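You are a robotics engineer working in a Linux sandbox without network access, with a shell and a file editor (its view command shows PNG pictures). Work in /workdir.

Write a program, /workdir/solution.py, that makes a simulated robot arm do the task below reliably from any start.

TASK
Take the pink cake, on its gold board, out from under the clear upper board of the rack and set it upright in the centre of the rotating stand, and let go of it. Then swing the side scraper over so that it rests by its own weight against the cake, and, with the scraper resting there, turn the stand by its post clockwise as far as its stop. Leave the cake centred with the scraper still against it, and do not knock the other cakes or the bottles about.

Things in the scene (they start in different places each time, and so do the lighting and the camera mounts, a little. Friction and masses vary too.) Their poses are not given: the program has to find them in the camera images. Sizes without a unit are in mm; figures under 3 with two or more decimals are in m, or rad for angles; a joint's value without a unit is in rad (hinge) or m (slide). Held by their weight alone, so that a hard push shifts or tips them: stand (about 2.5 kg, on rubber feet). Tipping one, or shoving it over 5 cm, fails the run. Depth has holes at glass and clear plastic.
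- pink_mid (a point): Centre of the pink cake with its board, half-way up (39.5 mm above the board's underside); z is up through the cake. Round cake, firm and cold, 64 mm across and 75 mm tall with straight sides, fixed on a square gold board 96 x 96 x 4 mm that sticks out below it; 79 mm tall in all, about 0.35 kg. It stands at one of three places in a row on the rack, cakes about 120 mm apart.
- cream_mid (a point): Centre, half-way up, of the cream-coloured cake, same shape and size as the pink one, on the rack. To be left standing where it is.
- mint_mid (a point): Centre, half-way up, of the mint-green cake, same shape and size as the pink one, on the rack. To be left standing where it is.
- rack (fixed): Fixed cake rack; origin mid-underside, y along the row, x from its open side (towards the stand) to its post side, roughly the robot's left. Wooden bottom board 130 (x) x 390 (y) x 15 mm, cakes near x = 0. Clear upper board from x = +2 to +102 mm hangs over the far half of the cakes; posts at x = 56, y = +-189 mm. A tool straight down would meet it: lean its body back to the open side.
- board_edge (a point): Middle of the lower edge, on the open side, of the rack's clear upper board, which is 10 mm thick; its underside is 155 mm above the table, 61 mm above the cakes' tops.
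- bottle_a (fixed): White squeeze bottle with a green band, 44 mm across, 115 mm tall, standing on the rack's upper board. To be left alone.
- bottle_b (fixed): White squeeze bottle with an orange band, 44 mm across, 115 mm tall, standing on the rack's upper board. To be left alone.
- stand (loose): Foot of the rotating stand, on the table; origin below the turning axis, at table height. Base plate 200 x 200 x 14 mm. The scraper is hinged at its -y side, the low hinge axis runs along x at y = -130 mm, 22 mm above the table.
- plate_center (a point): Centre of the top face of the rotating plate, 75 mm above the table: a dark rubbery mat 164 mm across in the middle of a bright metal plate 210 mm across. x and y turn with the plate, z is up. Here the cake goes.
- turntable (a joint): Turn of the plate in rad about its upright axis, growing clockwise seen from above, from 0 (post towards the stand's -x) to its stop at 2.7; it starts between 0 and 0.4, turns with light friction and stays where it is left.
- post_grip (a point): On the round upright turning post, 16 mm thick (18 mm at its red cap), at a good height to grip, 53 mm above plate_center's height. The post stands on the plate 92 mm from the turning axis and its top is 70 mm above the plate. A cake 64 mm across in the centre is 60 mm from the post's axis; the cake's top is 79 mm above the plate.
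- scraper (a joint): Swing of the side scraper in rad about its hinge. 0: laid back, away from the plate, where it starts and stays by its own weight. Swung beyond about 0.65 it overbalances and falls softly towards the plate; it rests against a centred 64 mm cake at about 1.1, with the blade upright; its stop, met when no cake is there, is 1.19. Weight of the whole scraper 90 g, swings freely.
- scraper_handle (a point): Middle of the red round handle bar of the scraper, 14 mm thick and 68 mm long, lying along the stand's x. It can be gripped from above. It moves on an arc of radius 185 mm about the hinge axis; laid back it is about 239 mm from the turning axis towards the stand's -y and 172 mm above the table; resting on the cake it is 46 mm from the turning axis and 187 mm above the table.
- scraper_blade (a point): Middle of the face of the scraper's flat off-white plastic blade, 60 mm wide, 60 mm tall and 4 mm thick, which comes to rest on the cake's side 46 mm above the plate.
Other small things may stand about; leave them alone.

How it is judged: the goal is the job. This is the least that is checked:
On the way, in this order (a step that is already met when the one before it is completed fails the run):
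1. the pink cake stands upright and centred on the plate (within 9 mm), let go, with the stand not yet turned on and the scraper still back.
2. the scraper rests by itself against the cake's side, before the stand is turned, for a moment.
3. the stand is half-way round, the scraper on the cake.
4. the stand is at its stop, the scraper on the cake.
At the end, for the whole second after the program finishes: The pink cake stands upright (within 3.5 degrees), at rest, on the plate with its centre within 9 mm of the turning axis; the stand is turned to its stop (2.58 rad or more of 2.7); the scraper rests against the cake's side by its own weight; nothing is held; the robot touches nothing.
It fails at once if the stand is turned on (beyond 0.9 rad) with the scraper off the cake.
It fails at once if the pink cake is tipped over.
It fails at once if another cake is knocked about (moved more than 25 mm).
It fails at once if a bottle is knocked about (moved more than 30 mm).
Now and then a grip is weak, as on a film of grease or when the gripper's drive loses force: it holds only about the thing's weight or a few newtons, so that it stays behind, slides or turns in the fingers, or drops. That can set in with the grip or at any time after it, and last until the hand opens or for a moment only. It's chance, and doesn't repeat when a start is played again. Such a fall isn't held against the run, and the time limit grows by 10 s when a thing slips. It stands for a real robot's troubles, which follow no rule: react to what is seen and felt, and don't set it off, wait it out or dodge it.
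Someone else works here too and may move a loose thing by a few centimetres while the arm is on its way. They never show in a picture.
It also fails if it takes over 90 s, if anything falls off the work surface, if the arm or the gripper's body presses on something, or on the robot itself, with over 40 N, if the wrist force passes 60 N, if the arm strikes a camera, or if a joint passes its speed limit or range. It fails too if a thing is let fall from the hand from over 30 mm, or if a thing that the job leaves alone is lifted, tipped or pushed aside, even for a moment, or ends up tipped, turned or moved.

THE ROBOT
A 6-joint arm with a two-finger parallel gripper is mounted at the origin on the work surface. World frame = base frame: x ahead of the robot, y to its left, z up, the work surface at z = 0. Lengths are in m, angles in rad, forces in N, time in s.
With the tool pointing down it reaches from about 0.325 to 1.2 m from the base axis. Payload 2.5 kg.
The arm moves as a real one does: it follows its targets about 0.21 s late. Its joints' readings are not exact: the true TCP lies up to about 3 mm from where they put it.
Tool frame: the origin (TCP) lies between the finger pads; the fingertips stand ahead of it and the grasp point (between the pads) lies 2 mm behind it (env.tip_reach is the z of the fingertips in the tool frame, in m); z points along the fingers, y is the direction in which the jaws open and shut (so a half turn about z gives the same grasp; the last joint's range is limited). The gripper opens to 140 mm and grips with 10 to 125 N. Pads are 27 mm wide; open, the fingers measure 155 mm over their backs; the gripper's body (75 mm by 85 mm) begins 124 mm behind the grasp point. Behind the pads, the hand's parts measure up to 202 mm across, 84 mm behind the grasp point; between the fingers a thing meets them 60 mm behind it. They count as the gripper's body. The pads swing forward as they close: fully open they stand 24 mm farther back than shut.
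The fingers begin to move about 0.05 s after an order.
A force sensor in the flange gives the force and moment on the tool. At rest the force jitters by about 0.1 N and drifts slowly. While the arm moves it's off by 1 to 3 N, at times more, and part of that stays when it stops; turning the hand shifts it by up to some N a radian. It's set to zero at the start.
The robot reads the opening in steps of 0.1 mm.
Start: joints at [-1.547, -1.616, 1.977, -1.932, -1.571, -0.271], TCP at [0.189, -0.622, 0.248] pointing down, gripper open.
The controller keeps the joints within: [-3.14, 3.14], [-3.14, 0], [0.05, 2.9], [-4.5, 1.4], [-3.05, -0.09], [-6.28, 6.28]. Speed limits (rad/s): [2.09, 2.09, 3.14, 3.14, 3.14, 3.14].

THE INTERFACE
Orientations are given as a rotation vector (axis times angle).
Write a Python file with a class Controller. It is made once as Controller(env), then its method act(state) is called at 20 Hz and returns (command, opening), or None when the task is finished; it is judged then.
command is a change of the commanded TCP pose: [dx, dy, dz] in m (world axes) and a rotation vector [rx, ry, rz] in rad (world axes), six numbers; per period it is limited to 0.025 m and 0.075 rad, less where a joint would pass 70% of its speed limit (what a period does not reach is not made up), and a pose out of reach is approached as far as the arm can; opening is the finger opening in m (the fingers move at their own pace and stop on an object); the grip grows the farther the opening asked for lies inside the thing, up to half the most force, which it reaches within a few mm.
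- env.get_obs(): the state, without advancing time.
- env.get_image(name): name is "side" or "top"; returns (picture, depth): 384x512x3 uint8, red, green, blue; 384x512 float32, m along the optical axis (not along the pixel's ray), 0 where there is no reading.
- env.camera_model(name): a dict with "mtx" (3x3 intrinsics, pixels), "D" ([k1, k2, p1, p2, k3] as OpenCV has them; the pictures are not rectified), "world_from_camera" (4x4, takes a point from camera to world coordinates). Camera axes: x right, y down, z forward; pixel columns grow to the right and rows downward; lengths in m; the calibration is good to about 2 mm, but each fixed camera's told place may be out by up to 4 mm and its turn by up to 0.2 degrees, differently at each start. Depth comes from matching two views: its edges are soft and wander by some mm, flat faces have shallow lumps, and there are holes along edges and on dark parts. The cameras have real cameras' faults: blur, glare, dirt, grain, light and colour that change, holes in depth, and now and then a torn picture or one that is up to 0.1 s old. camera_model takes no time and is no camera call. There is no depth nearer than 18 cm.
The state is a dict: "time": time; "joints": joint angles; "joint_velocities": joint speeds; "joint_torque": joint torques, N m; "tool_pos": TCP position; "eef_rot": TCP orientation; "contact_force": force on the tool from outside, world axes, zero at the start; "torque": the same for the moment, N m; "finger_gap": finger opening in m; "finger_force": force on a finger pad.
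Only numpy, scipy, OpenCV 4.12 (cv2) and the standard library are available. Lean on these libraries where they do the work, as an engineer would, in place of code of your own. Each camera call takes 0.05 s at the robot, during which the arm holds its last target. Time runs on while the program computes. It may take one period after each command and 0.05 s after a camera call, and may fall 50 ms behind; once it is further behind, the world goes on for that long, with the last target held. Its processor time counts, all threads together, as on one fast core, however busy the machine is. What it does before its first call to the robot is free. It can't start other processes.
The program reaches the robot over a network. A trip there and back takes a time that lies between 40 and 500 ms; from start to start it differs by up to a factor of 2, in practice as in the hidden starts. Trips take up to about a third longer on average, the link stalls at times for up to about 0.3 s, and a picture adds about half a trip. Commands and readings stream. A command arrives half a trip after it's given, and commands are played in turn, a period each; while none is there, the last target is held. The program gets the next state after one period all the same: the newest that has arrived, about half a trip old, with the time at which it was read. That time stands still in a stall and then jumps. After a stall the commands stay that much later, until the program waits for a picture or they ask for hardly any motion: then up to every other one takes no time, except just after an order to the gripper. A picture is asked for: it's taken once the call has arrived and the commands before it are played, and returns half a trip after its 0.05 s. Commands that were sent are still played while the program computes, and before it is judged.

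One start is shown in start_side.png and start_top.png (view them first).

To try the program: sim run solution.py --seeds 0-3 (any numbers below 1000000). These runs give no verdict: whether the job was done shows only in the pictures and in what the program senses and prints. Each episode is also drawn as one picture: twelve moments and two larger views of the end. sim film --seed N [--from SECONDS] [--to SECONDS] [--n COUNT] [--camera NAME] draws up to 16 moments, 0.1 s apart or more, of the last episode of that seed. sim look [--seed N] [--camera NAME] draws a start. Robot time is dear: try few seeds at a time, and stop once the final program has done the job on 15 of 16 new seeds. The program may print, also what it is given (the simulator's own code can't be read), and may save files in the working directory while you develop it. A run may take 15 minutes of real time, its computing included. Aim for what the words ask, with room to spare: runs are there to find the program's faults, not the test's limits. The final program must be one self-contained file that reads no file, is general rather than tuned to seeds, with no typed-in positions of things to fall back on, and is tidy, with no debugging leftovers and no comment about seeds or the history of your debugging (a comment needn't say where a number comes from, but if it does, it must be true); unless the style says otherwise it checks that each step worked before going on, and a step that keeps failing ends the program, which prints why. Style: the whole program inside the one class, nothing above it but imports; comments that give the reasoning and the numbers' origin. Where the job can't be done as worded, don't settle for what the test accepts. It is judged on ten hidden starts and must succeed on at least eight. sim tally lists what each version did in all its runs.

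View /workdir/start_side.png

View /workdir/start_top.png

```bash
cd /workdir; ls -la; sim --help; sim run --help; sim look --help; sim film --help; python3 -c "import cv2,scipy,numpy;print(cv2.__version__,scipy.__version__,numpy.__version__)"; nproc; python3 -c "import matplotlib"
```

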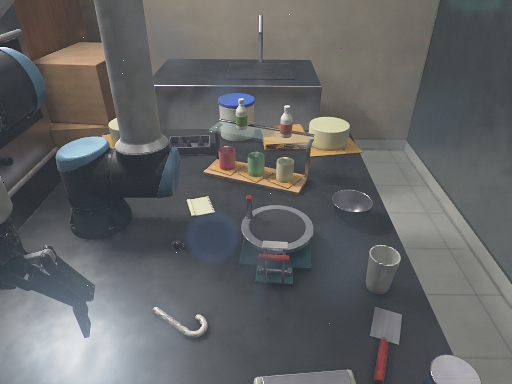

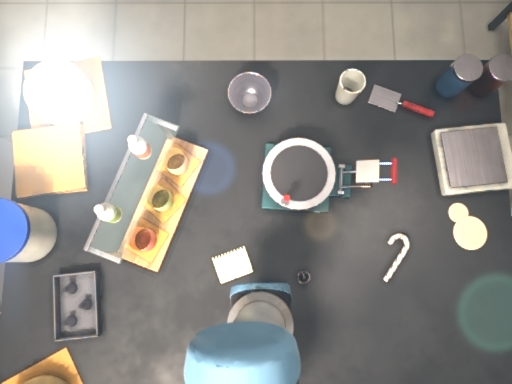

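```text
total 456
drwxr-xr-x  3 agent agent   4096 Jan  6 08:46 .
drwxr-xr-x 23 root  root    4096 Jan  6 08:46 ..
drwxr-xr-x  2 agent agent   4096 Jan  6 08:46 pics
-rw-r--r--  1 agent agent 233727 Jan  1  1970 start_side.png
-rw-r--r--  1 agent agent 213743 Jan  1  1970 start_top.png
usage: sim [-h] {run,look,film,tally} ...

positional arguments:
  {run,look,film,tally}

options:
  -h, --help            show this help message and exit
usage: sim run [-h] [--seeds SEEDS] [--film] program

positional arguments:
  program

options:
  -h, --help     show this help message and exit
  --seeds SEEDS
  --film
usage: sim look [-h] [--seed SEED] [--camera CAMERA]

options:
  -h, --help       show this help message and exit
  --seed SEED
  --camera CAMERA
usage: sim film [-h] [--seed SEED] [--from START] [--to STOP] [--n N]
                [--camera CAMERA]

options:
  -h, --help       show this help message and exit
  --seed SEED
  --from START
  --to STOP
  --n N
  --camera CAMERA
4.12.0 1.16.1 2.3.5
4
Traceback (most recent call last):
  File "<string>", line 1, in <module>
    import matplotlib
ModuleNotFoundError: No module named 'matplotlib'
```

```bash
cd /workdir; mkdir -p data; cat > probe.py <<'E'
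import numpy as np, pickle, time, os
class Controller:
    def __init__(s, env):
        s.env=env
        d={}
        print([a for a in dir(env) if not a.startswith('_')], env.tip_reach)
        d['obs']=env.get_obs()
        for n in ('top','side'):
            d[n+'_m']=env.camera_model(n)
            d[n]=[]
            for i in range(5):
                d[n].append(env.get_image(n)); print(round(env.get_obs()['time'],2),end=' ')
        k=len(os.listdir('data'))
        pickle.dump(d,open('data/p%d.pkl'%k,'wb'))
        if k==0: print(d['obs'],d['top_m'],d['side_m'])
    def act(s,st): return None
E
sim run probe.py --seeds 0-5; ls data pics
```

```text
seed 0: ran (2.53 s)
  peaks (forces smoothed over 0.04 s; joint_speed as a share of its limit): {'wrist_N': 0.03, 'joint_speed': 0.0}
  printed:
    ['Unreachable', 'camera_model', 'get_image', 'get_obs', 'tip_reach'] 0.017
    0.1 0.23 0.34 0.47 0.59 0.71 0.83 0.95 1.07 1.2 
seed 1: ran (2.64 s)
  peaks (forces smoothed over 0.04 s; joint_speed as a share of its limit): {'wrist_N': 0.03, 'joint_speed': 0.0}
  printed:
    ['Unreachable', 'camera_model', 'get_image', 'get_obs', 'tip_reach'] 0.017
    0.11 0.25 0.38 0.52 0.65 0.78 0.92 1.05 1.18 1.31 
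seed 2: ran (2.53 s)
  peaks (forces smoothed over 0.04 s; joint_speed as a share of its limit): {'wrist_N': 0.03, 'joint_speed': 0.0}
  printed:
    ['Unreachable', 'camera_model', 'get_image', 'get_obs', 'tip_reach'] 0.017
    0.1 0.22 0.34 0.47 0.59 0.71 0.83 0.96 1.08 1.21 
seed 3: ran (2.62 s)
  peaks (forces smoothed over 0.04 s; joint_speed as a share of its limit): {'wrist_N': 0.03, 'joint_speed': 0.0}
  printed:
    ['Unreachable', 'camera_model', 'get_image', 'get_obs', 'tip_reach'] 0.017
    0.11 0.23 0.38 0.5 0.63 0.77 0.89 1.02 1.16 1.29 {'time': 0.0, 'joints': array([-1.54698853, -1.61629328,  1.97739642, -1.93189795, -1.57076493,
           -0.27100058]), 'joint_velocities': array([-1.66437949e-03,  1.29466957e-03,  3.03226933e-05,  1.75312872e-03,
           -4.48649511e-04, -1.41874747e-03]), 'joint_torque': array([-7.29872823e-04, -4.01576614e+01, -4.47356585e+01, -4.26593818e+00,
            1.55728004e-02, -1.53477796e-03]), 'tool_pos': array([ 0.18887075, -0.62197442,  0.2482115 ]), 'eef_rot': array([-2.52360021e+00,  1.87107394e+00, -3.74471464e-05]), 'contact_force': array([0., 0., 0.]), 'torque': array([-0.00824006,  0.00129062,  0.0062816 ]), 'finger_force': 0.0, 'finger_gap': 0.139984} {'mtx': array([[424.496,   0.   , 255.5  ],
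           [  0.   , 424.496, 191.5  ],
           [  0.   ,   0.   ,   1.   ]]), 'D': array([0., 0., 0., 0., 0.]), 'world_from_camera': array([[ 0.02308674, -0.98789072,  0.15342402,  0.32189431],
           [-0.99970309, -0.02161633,  0.01124539,  0.00811334],
           [-0.00779275, -0.15363809, -0.98809646,  1.27155346],
           [ 0.        ,  0.        ,  0.        ,  1.        ]])} {'mtx': array([[368.848     ,   0.        , 257.58      ],
           [  0.        , 368.73066667, 191.24933333],
           [  0.        ,   0.        ,   1.        ]]), 'D': array([ 7.630e-03, -4.988e-02, -9.000e-05, -4.700e-04,  3.309e-02]), 'world_from_camera': array([[ 0.99979355,  0.01701454, -0.01110714,  0.52008661],
           [ 0.01850536, -0.5367194 ,  0.84355785, -0.94586015],
           [ 0.00839133, -0.84358923, -0.53692345,  0.7282399 ],
           [ 0.        ,  0.        ,  0.        ,  1.        ]])}
seed 4: ran (2.43 s)
  peaks (forces smoothed over 0.04 s; joint_speed as a share of its limit): {'wrist_N': 0.03, 'joint_speed': 0.0}
  printed:
    ['Unreachable', 'camera_model', 'get_image', 'get_obs', 'tip_reach'] 0.017
    0.09 0.21 0.33 0.43 0.53 0.66 0.78 0.88 1.0 1.11 
seed 5: ran (2.44 s)
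  peaks (forces smoothed over 0.04 s; joint_speed as a share of its limit): {'wrist_N': 0.03, 'joint_speed': 0.0}
  printed:
    ['Unreachable', 'camera_model', 'get_image', 'get_obs', 'tip_reach'] 0.017
    0.1 0.2 0.33 0.44 0.56 0.67 0.78 0.9 1.01 1.12 
6 run
data:
p0.pkl
p1.pkl
p2.pkl
p3.pkl
p4.pkl
p5.pkl

pics:
```

```bash
cd /workdir; cat > v.py <<'E'
import pickle,numpy as np,cv2,sys
def cloud(m,dep):
    h,w=dep.shape
    u,v=np.meshgrid(np.arange(w),np.arange(h))
    p=cv2.undistortPoints(np.stack([u,v],-1).reshape(-1,1,2).astype(np.float64),m['mtx'],m['D']).reshape(h,w,2)
    P=np.dstack([p*dep[...,None],dep])
    T=m['world_from_camera']
    return P@T[:3,:3].T+T[:3,3]
def med(ds):
    a=np.array(ds);a[a==0]=np.nan
    import warnings
    with warnings.catch_warnings():
        warnings.simplefilter('ignore'); return np.nan_to_num(np.nanmedian(a,0))
if __name__=='__main__':
  for n in ('top','side'):
    ims=[];zs=[]
    for k in range(6):
        d=pickle.load(open(f'data/p{k}.pkl','rb'))
        im=np.median([i for i,_ in d[n]],0).astype(np.uint8)[...,::-1]
        dep=med([x for _,x in d[n]])
        P=cloud(d[n+'_m'],dep)
        z=cv2.applyColorMap(np.clip((P[...,2]+.02)/.24*255,0,255).astype(np.uint8),cv2.COLORMAP_TURBO);z[dep==0]=0
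        ims.append(im);zs.append(z)
        print(d[n+'_m']['world_from_camera'][:3,3])
    g=lambda a:np.vstack([np.hstack(a[:3]),np.hstack(a[3:])])
    cv2.imwrite(f'{n}_rgb.png',g(ims));cv2.imwrite(f'{n}_z.png',g(zs))
E
python3 v.py
```

View /workdir/top_rgb.png

View /workdir/top_z.png

View /workdir/side_rgb.png

View /workdir/side_z.png

```text
[0.32189431 0.00811334 1.27155346]
[0.29806689 0.00680566 1.26779865]
[ 0.31398823 -0.00269324  1.24449892]
[0.30758038 0.02423663 1.27244322]
[ 0.30020488 -0.0052313   1.2697429 ]
[0.30879803 0.01870285 1.2578421 ]
[ 0.52008661 -0.94586015  0.7282399 ]
[ 0.53964806 -0.95292157  0.74374121]
[ 0.54049552 -0.96779726  0.72848772]
[ 0.53614875 -0.95107894  0.76558837]
[ 0.55503554 -0.98050195  0.75801148]
[ 0.52307552 -0.95527842  0.74661683]
```

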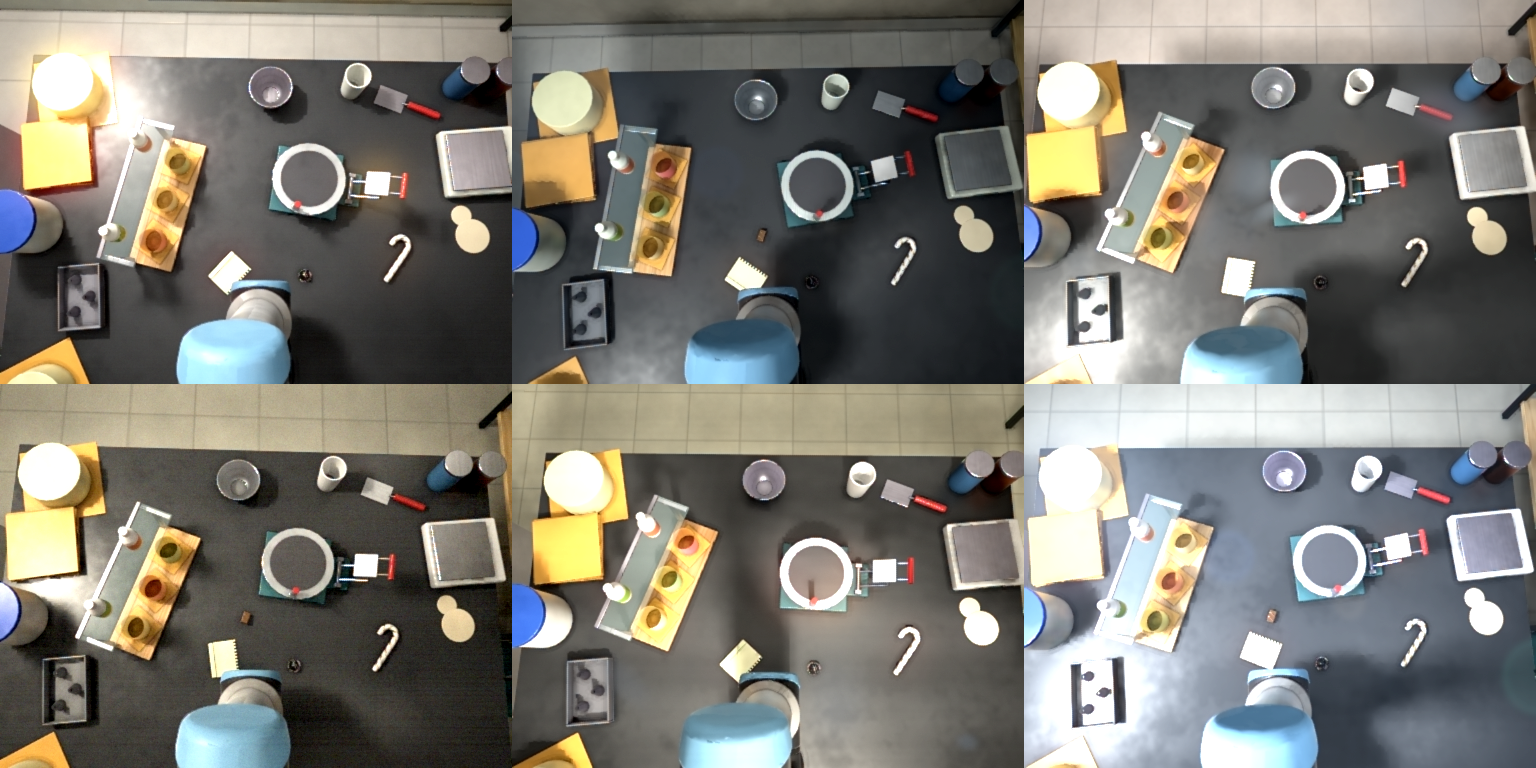

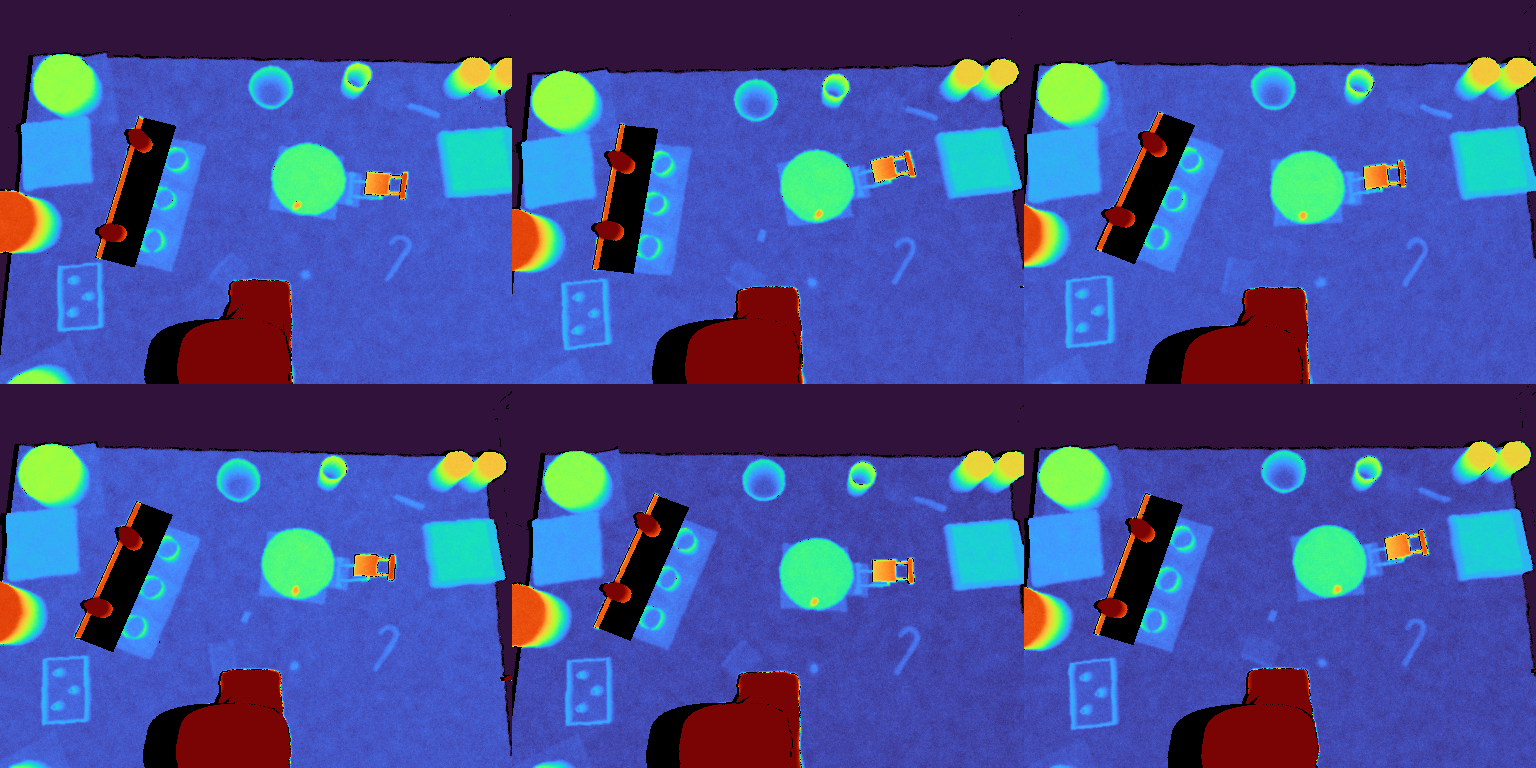

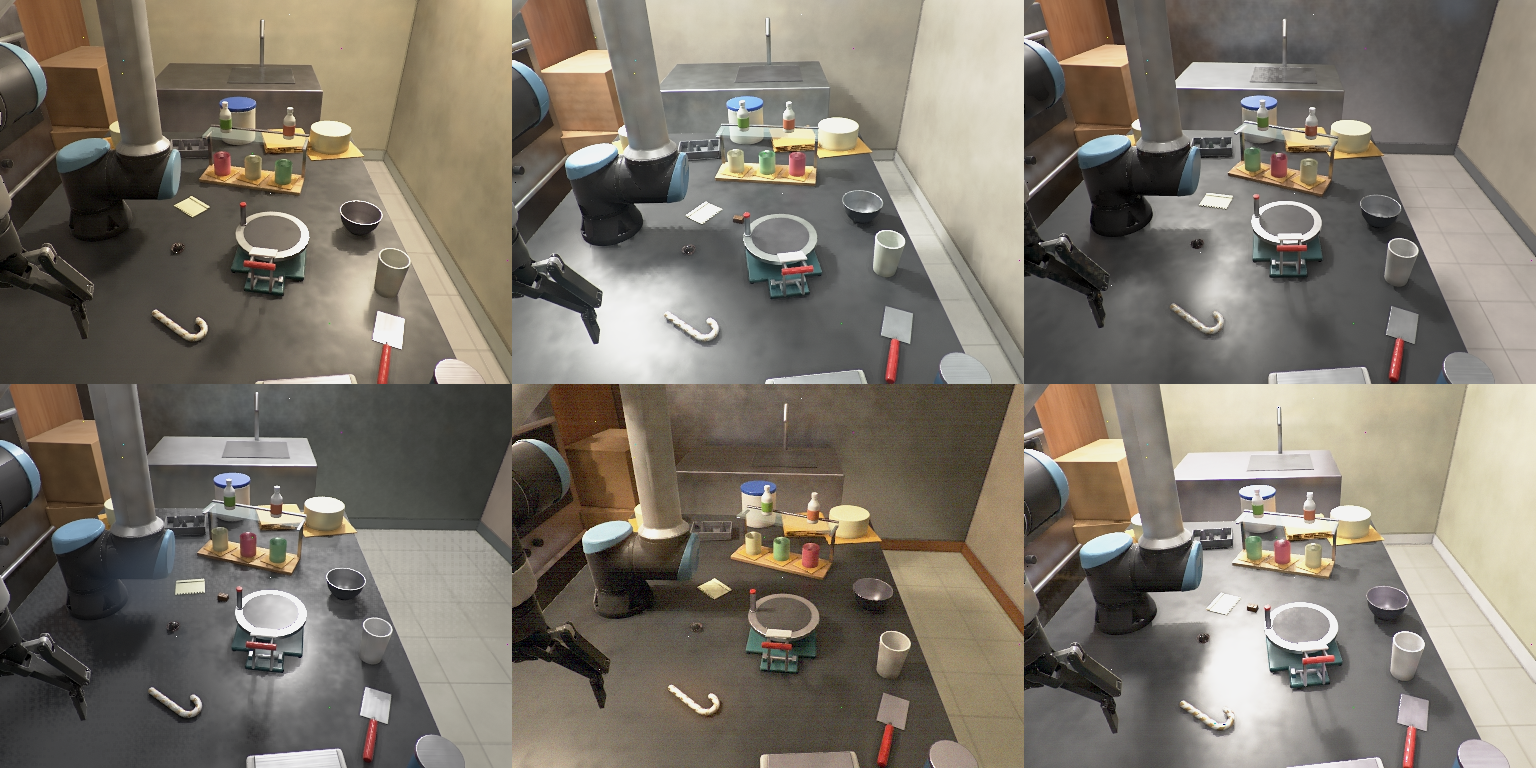

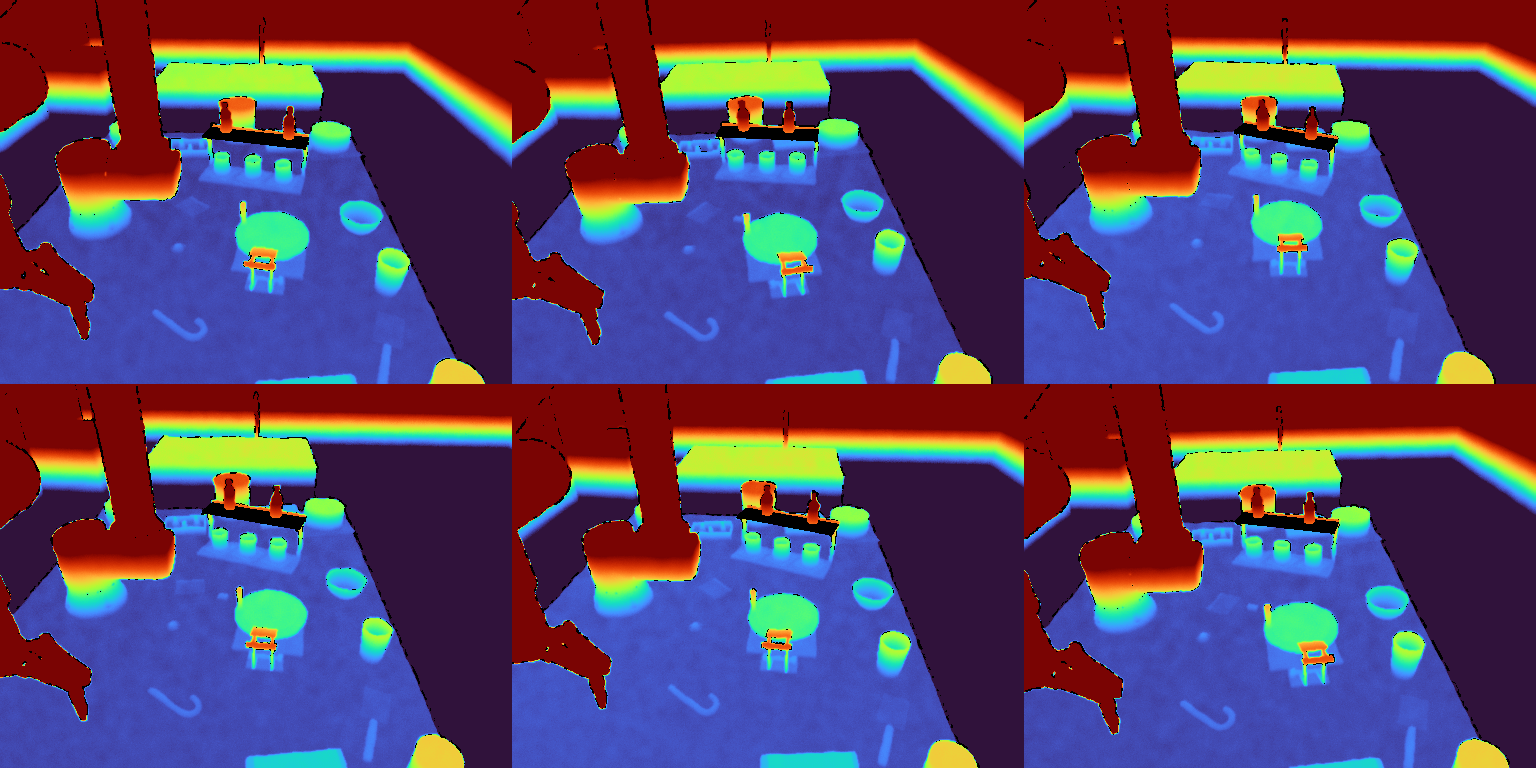

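```bash
cd /workdir; cat > v2.py <<'E'
from v import *
rows=[]
for k in (1,4):
    d=pickle.load(open(f'data/p{k}.pkl','rb'))
    r=[]
    for n,(x,y,w,h) in (('top',(80,110,128,170)),('side',(200,90,128,170))):
        im=np.median([i for i,_ in d[n]],0).astype(np.uint8)[...,::-1]
        dep=med([x for _,x in d[n]])
        P=cloud(d[n+'_m'],dep)
        z=cv2.applyColorMap(np.clip((P[...,2]+.01)/.12*255,0,255).astype(np.uint8),cv2.COLORMAP_TURBO);z[dep==0]=0
        r+=[cv2.resize(a[y:y+h,x:x+w],None,fx=3.5,fy=3.5,interpolation=cv2.INTER_CUBIC) for a in (im,z)]
    rows.append(np.hstack(r))
cv2.imwrite('a.png',np.vstack(rows))
rows=[]
for k in (1,4):
    d=pickle.load(open(f'data/p{k}.pkl','rb'))
    r=[]
    for n,(x,y,w,h) in (('top',(255,135,160,110)),('side',(190,195,160,110))):
        im=np.median([i for i,_ in d[n]],0).astype(np.uint8)[...,::-1]
        r+=[cv2.resize(a[y:y+h,x:x+w],None,fx=5,fy=5,interpolation=cv2.INTER_CUBIC) for a in (im,)]
    rows.append(np.hstack(r))
cv2.imwrite('b.png',np.vstack(rows))
E
python3 v2.py
```

View /workdir/a.png

View /workdir/b.png

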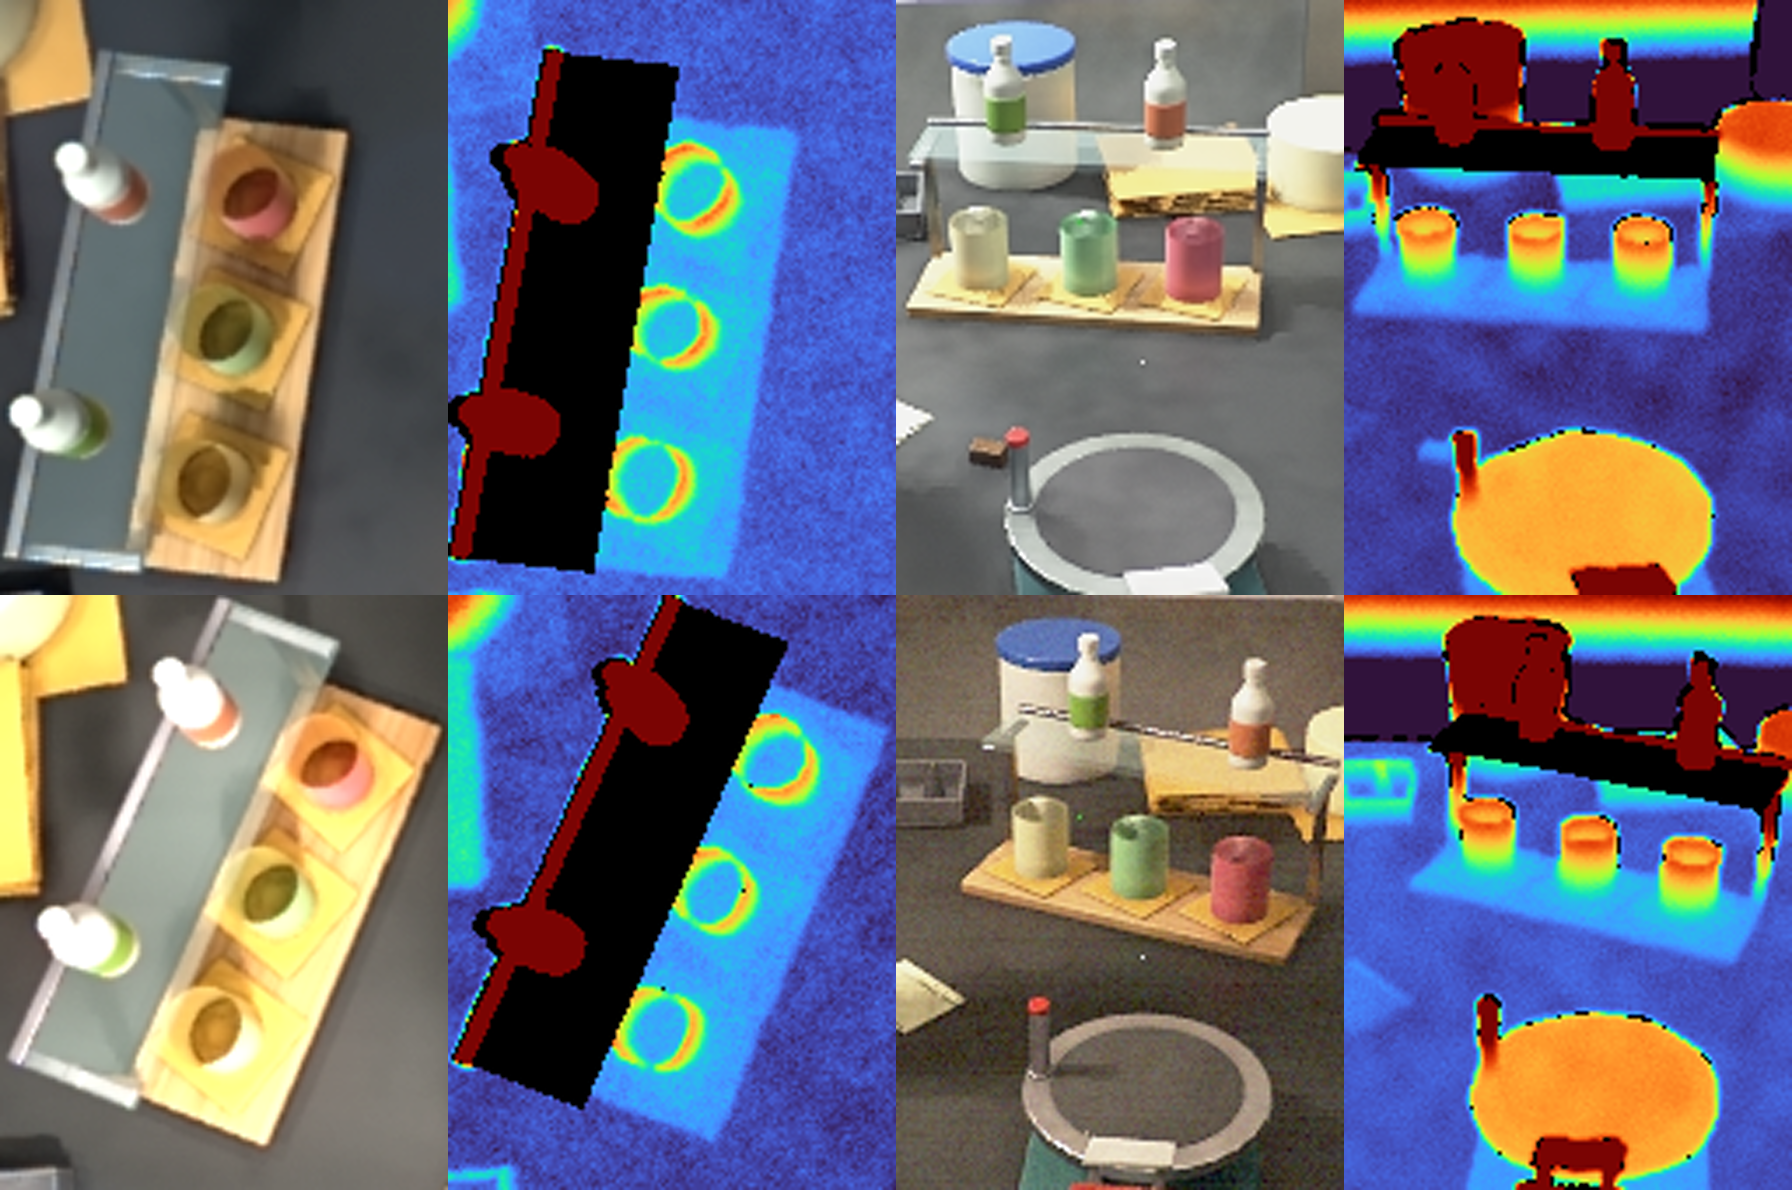

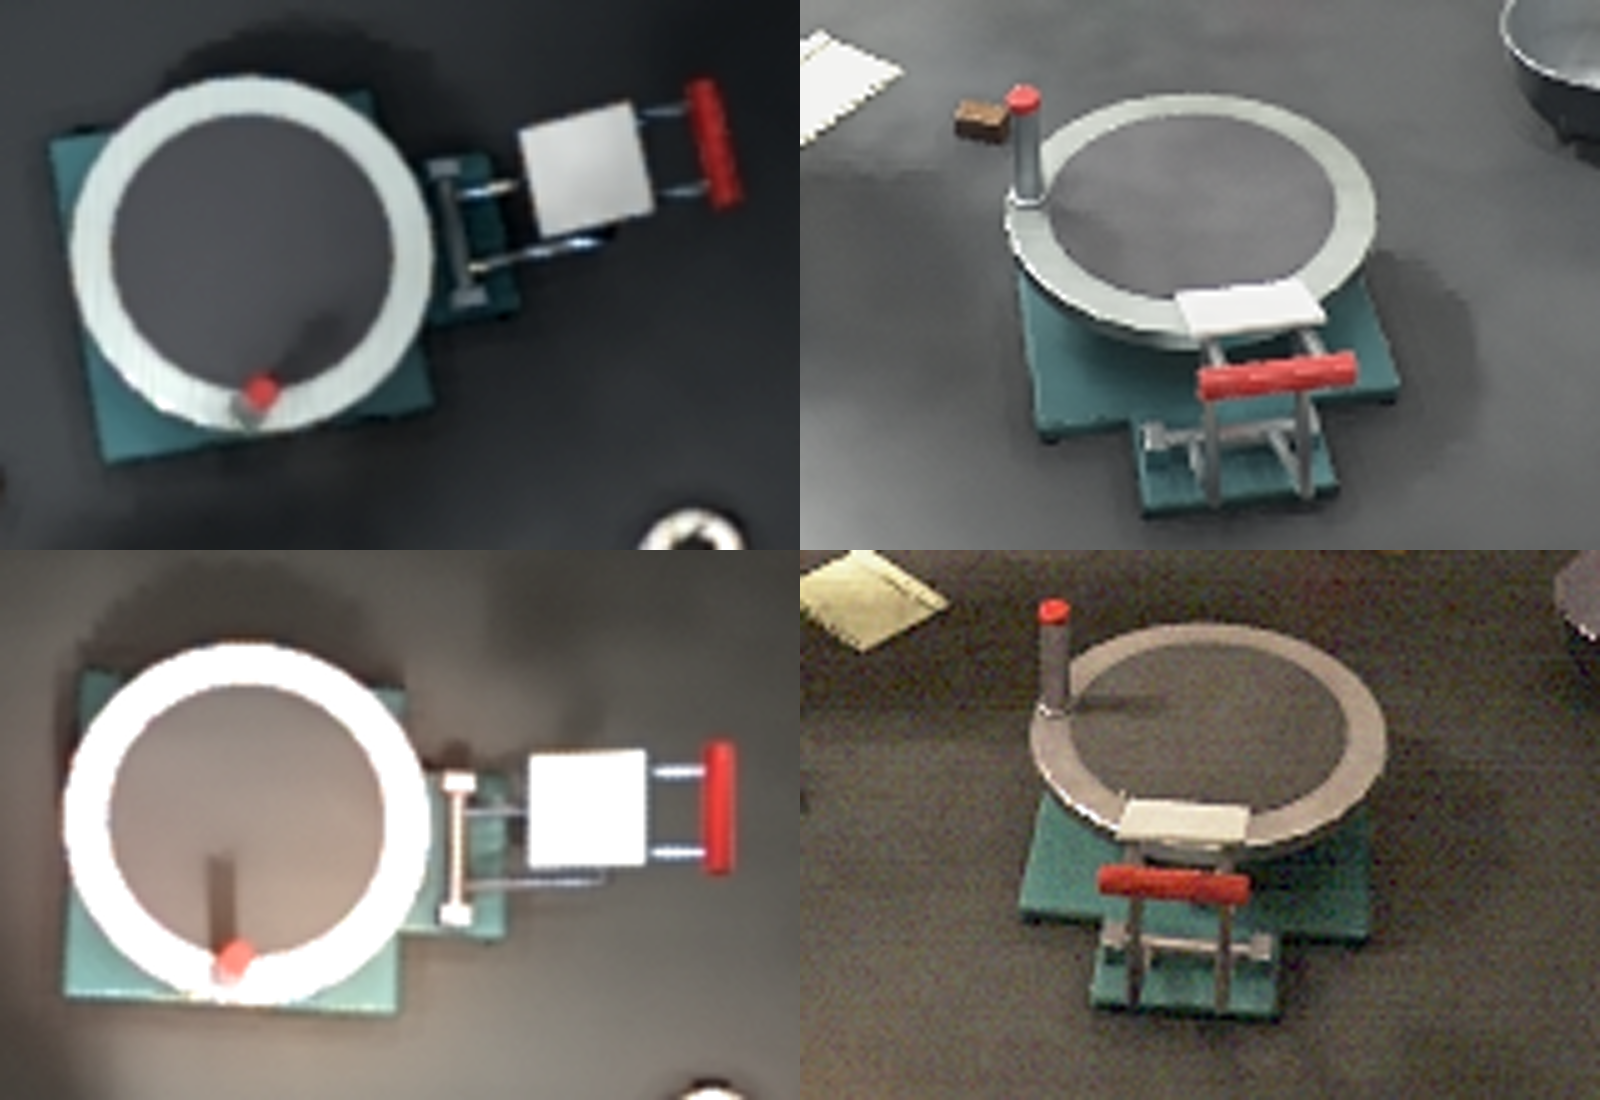

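```bash
cd /workdir; cat > v3.py <<'E'
from v import *
from scipy.spatial.transform import Rotation as Ro
np.set_printoptions(precision=4,suppress=True,linewidth=150)
for k in range(6):
    d=pickle.load(open(f'data/p{k}.pkl','rb'))
    for n in ('top','side'):
        for dep in (d[n][0][1],d[n][1][1],):
            P=cloud(d[n+'_m'],dep)[dep>0]
            Q=P[(abs(P[:,2])<.02)&(P[:,0]>.15)&(P[:,0]<.8)&(abs(P[:,1])<.6)]
            A=np.c_[Q[:,0]-.5,Q[:,1],np.ones(len(Q))];m=np.ones(len(Q),bool)
            for t in (.01,.006,.004,.004):
                c=np.linalg.lstsq(A[m],Q[m,2],rcond=None)[0];r=Q[:,2]-A@c;m=abs(r)<t
            S=P[(np.hypot(P[:,0]-.52,P[:,1]+.13)<.06)]
            print(k,n,c,'sd %.4f'%r[m].std(),'plate',np.median(S[:,2]).round(4))
def fk(q,tool=0):
    a=[0,-.6127,-.57155,0,0,0];d=[.1807,0,0,.17415,.11985,.11655];al=[np.pi/2,0,0,np.pi/2,-np.pi/2,0]
    T=np.diag([-1.,-1,1,1]);o=[]
    for i in range(6):
        c,s=np.cos(q[i]),np.sin(q[i]);ca,sa=np.cos(al[i]),np.sin(al[i])
        T=T@np.array([[c,-s*ca,s*sa,a[i]*c],[s,c*ca,-c*sa,a[i]*s],[0,sa,ca,d[i]],[0,0,0,1]]);o.append(T)
    return o
o=d['obs'];T=fk(o['joints'])[-1];print(T,o['tool_pos'],Ro.from_rotvec(o['eef_rot']).as_matrix())
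# plan views of rack
ims=[]
for k in (0,1,4):
    d=pickle.load(open(f'data/p{k}.pkl','rb'))
    im=np.zeros((500,900,3),np.uint8)
    for n,c in (('top',(0,255,0)),('side',(0,0,255))):
      for _,dep in d[n][:2]:
        P=cloud(d[n+'_m'],dep)[dep>0]
        P=P[(P[:,2]>.035)&(P[:,2]<.085)]
        u=((P[:,0]-.26)*2000).astype(int);v=((.42-P[:,1])*2000).astype(int)
        m=(u>0)&(u<900)&(v>0)&(v<500)
        for a,b in zip(u[m],v[m]): cv2.circle(im,(a,b),1,c,-1)
    ims.append(im)
cv2.imwrite('a.png',np.vstack(ims))
E
python3 v3.py
```

View /workdir/a.png

```text
0 top [-0.0002 -0.0015  0.0033] sd 0.0021 plate 0.0782
0 top [-0.0001 -0.0012  0.0034] sd 0.0021 plate 0.0788
0 side [ 0.0005 -0.0028 -0.0028] sd 0.0016 plate 0.0728
0 side [ 0.     -0.003  -0.0028] sd 0.0016 plate 0.0725
1 top [-0.0021  0.0033  0.0024] sd 0.0021 plate 0.0768
1 top [-0.0019  0.0032  0.0024] sd 0.0021 plate 0.0768
1 side [-0.0007 -0.0008 -0.0031] sd 0.0016 plate 0.0729
1 side [-0.0008 -0.0009 -0.0031] sd 0.0016 plate 0.0724
2 top [-0.0004  0.002   0.0033] sd 0.0021 plate 0.0776
2 top [0.0001 0.002  0.0033] sd 0.0021 plate 0.0772
2 side [-0.0032  0.0021  0.0003] sd 0.0016 plate 0.0733
2 side [-0.0035  0.0019  0.0003] sd 0.0016 plate 0.0736
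3 top [0.0017 0.0006 0.0041] sd 0.0021 plate 0.078
3 top [0.002  0.0003 0.0042] sd 0.0021 plate 0.0782
3 side [ 0.0023  0.001  -0.0003] sd 0.0016 plate 0.0739
3 side [ 0.0026  0.0009 -0.0003] sd 0.0016 plate 0.0743
4 top [-0.0003  0.0022 -0.0015] sd 0.0021 plate 0.0728
4 top [-0.0003  0.0027 -0.0015] sd 0.0021 plate 0.0732
4 side [-0.0022  0.0016  0.0015] sd 0.0016 plate 0.0764
4 side [-0.0021  0.0016  0.0016] sd 0.0016 plate 0.0765
5 top [-0.001   0.0015 -0.0016] sd 0.0021 plate 0.0728
5 top [-0.0009  0.0014 -0.0015] sd 0.0021 plate 0.0726
5 side [ 0.0006  0.0025 -0.0002] sd 0.0016 plate 0.0752
5 side [ 0.0008  0.0023 -0.0002] sd 0.0016 plate 0.0749
[[-0.9568 -0.2906  0.      0.189 ]
 [-0.2906  0.9568 -0.     -0.6223]
 [-0.     -0.     -1.      0.4743]
 [ 0.      0.      0.      1.    ]] [ 0.1889 -0.622   0.2482] [[ 0.2906 -0.9568  0.    ]
 [-0.9568 -0.2906 -0.    ]
 [ 0.     -0.     -1.    ]]
```

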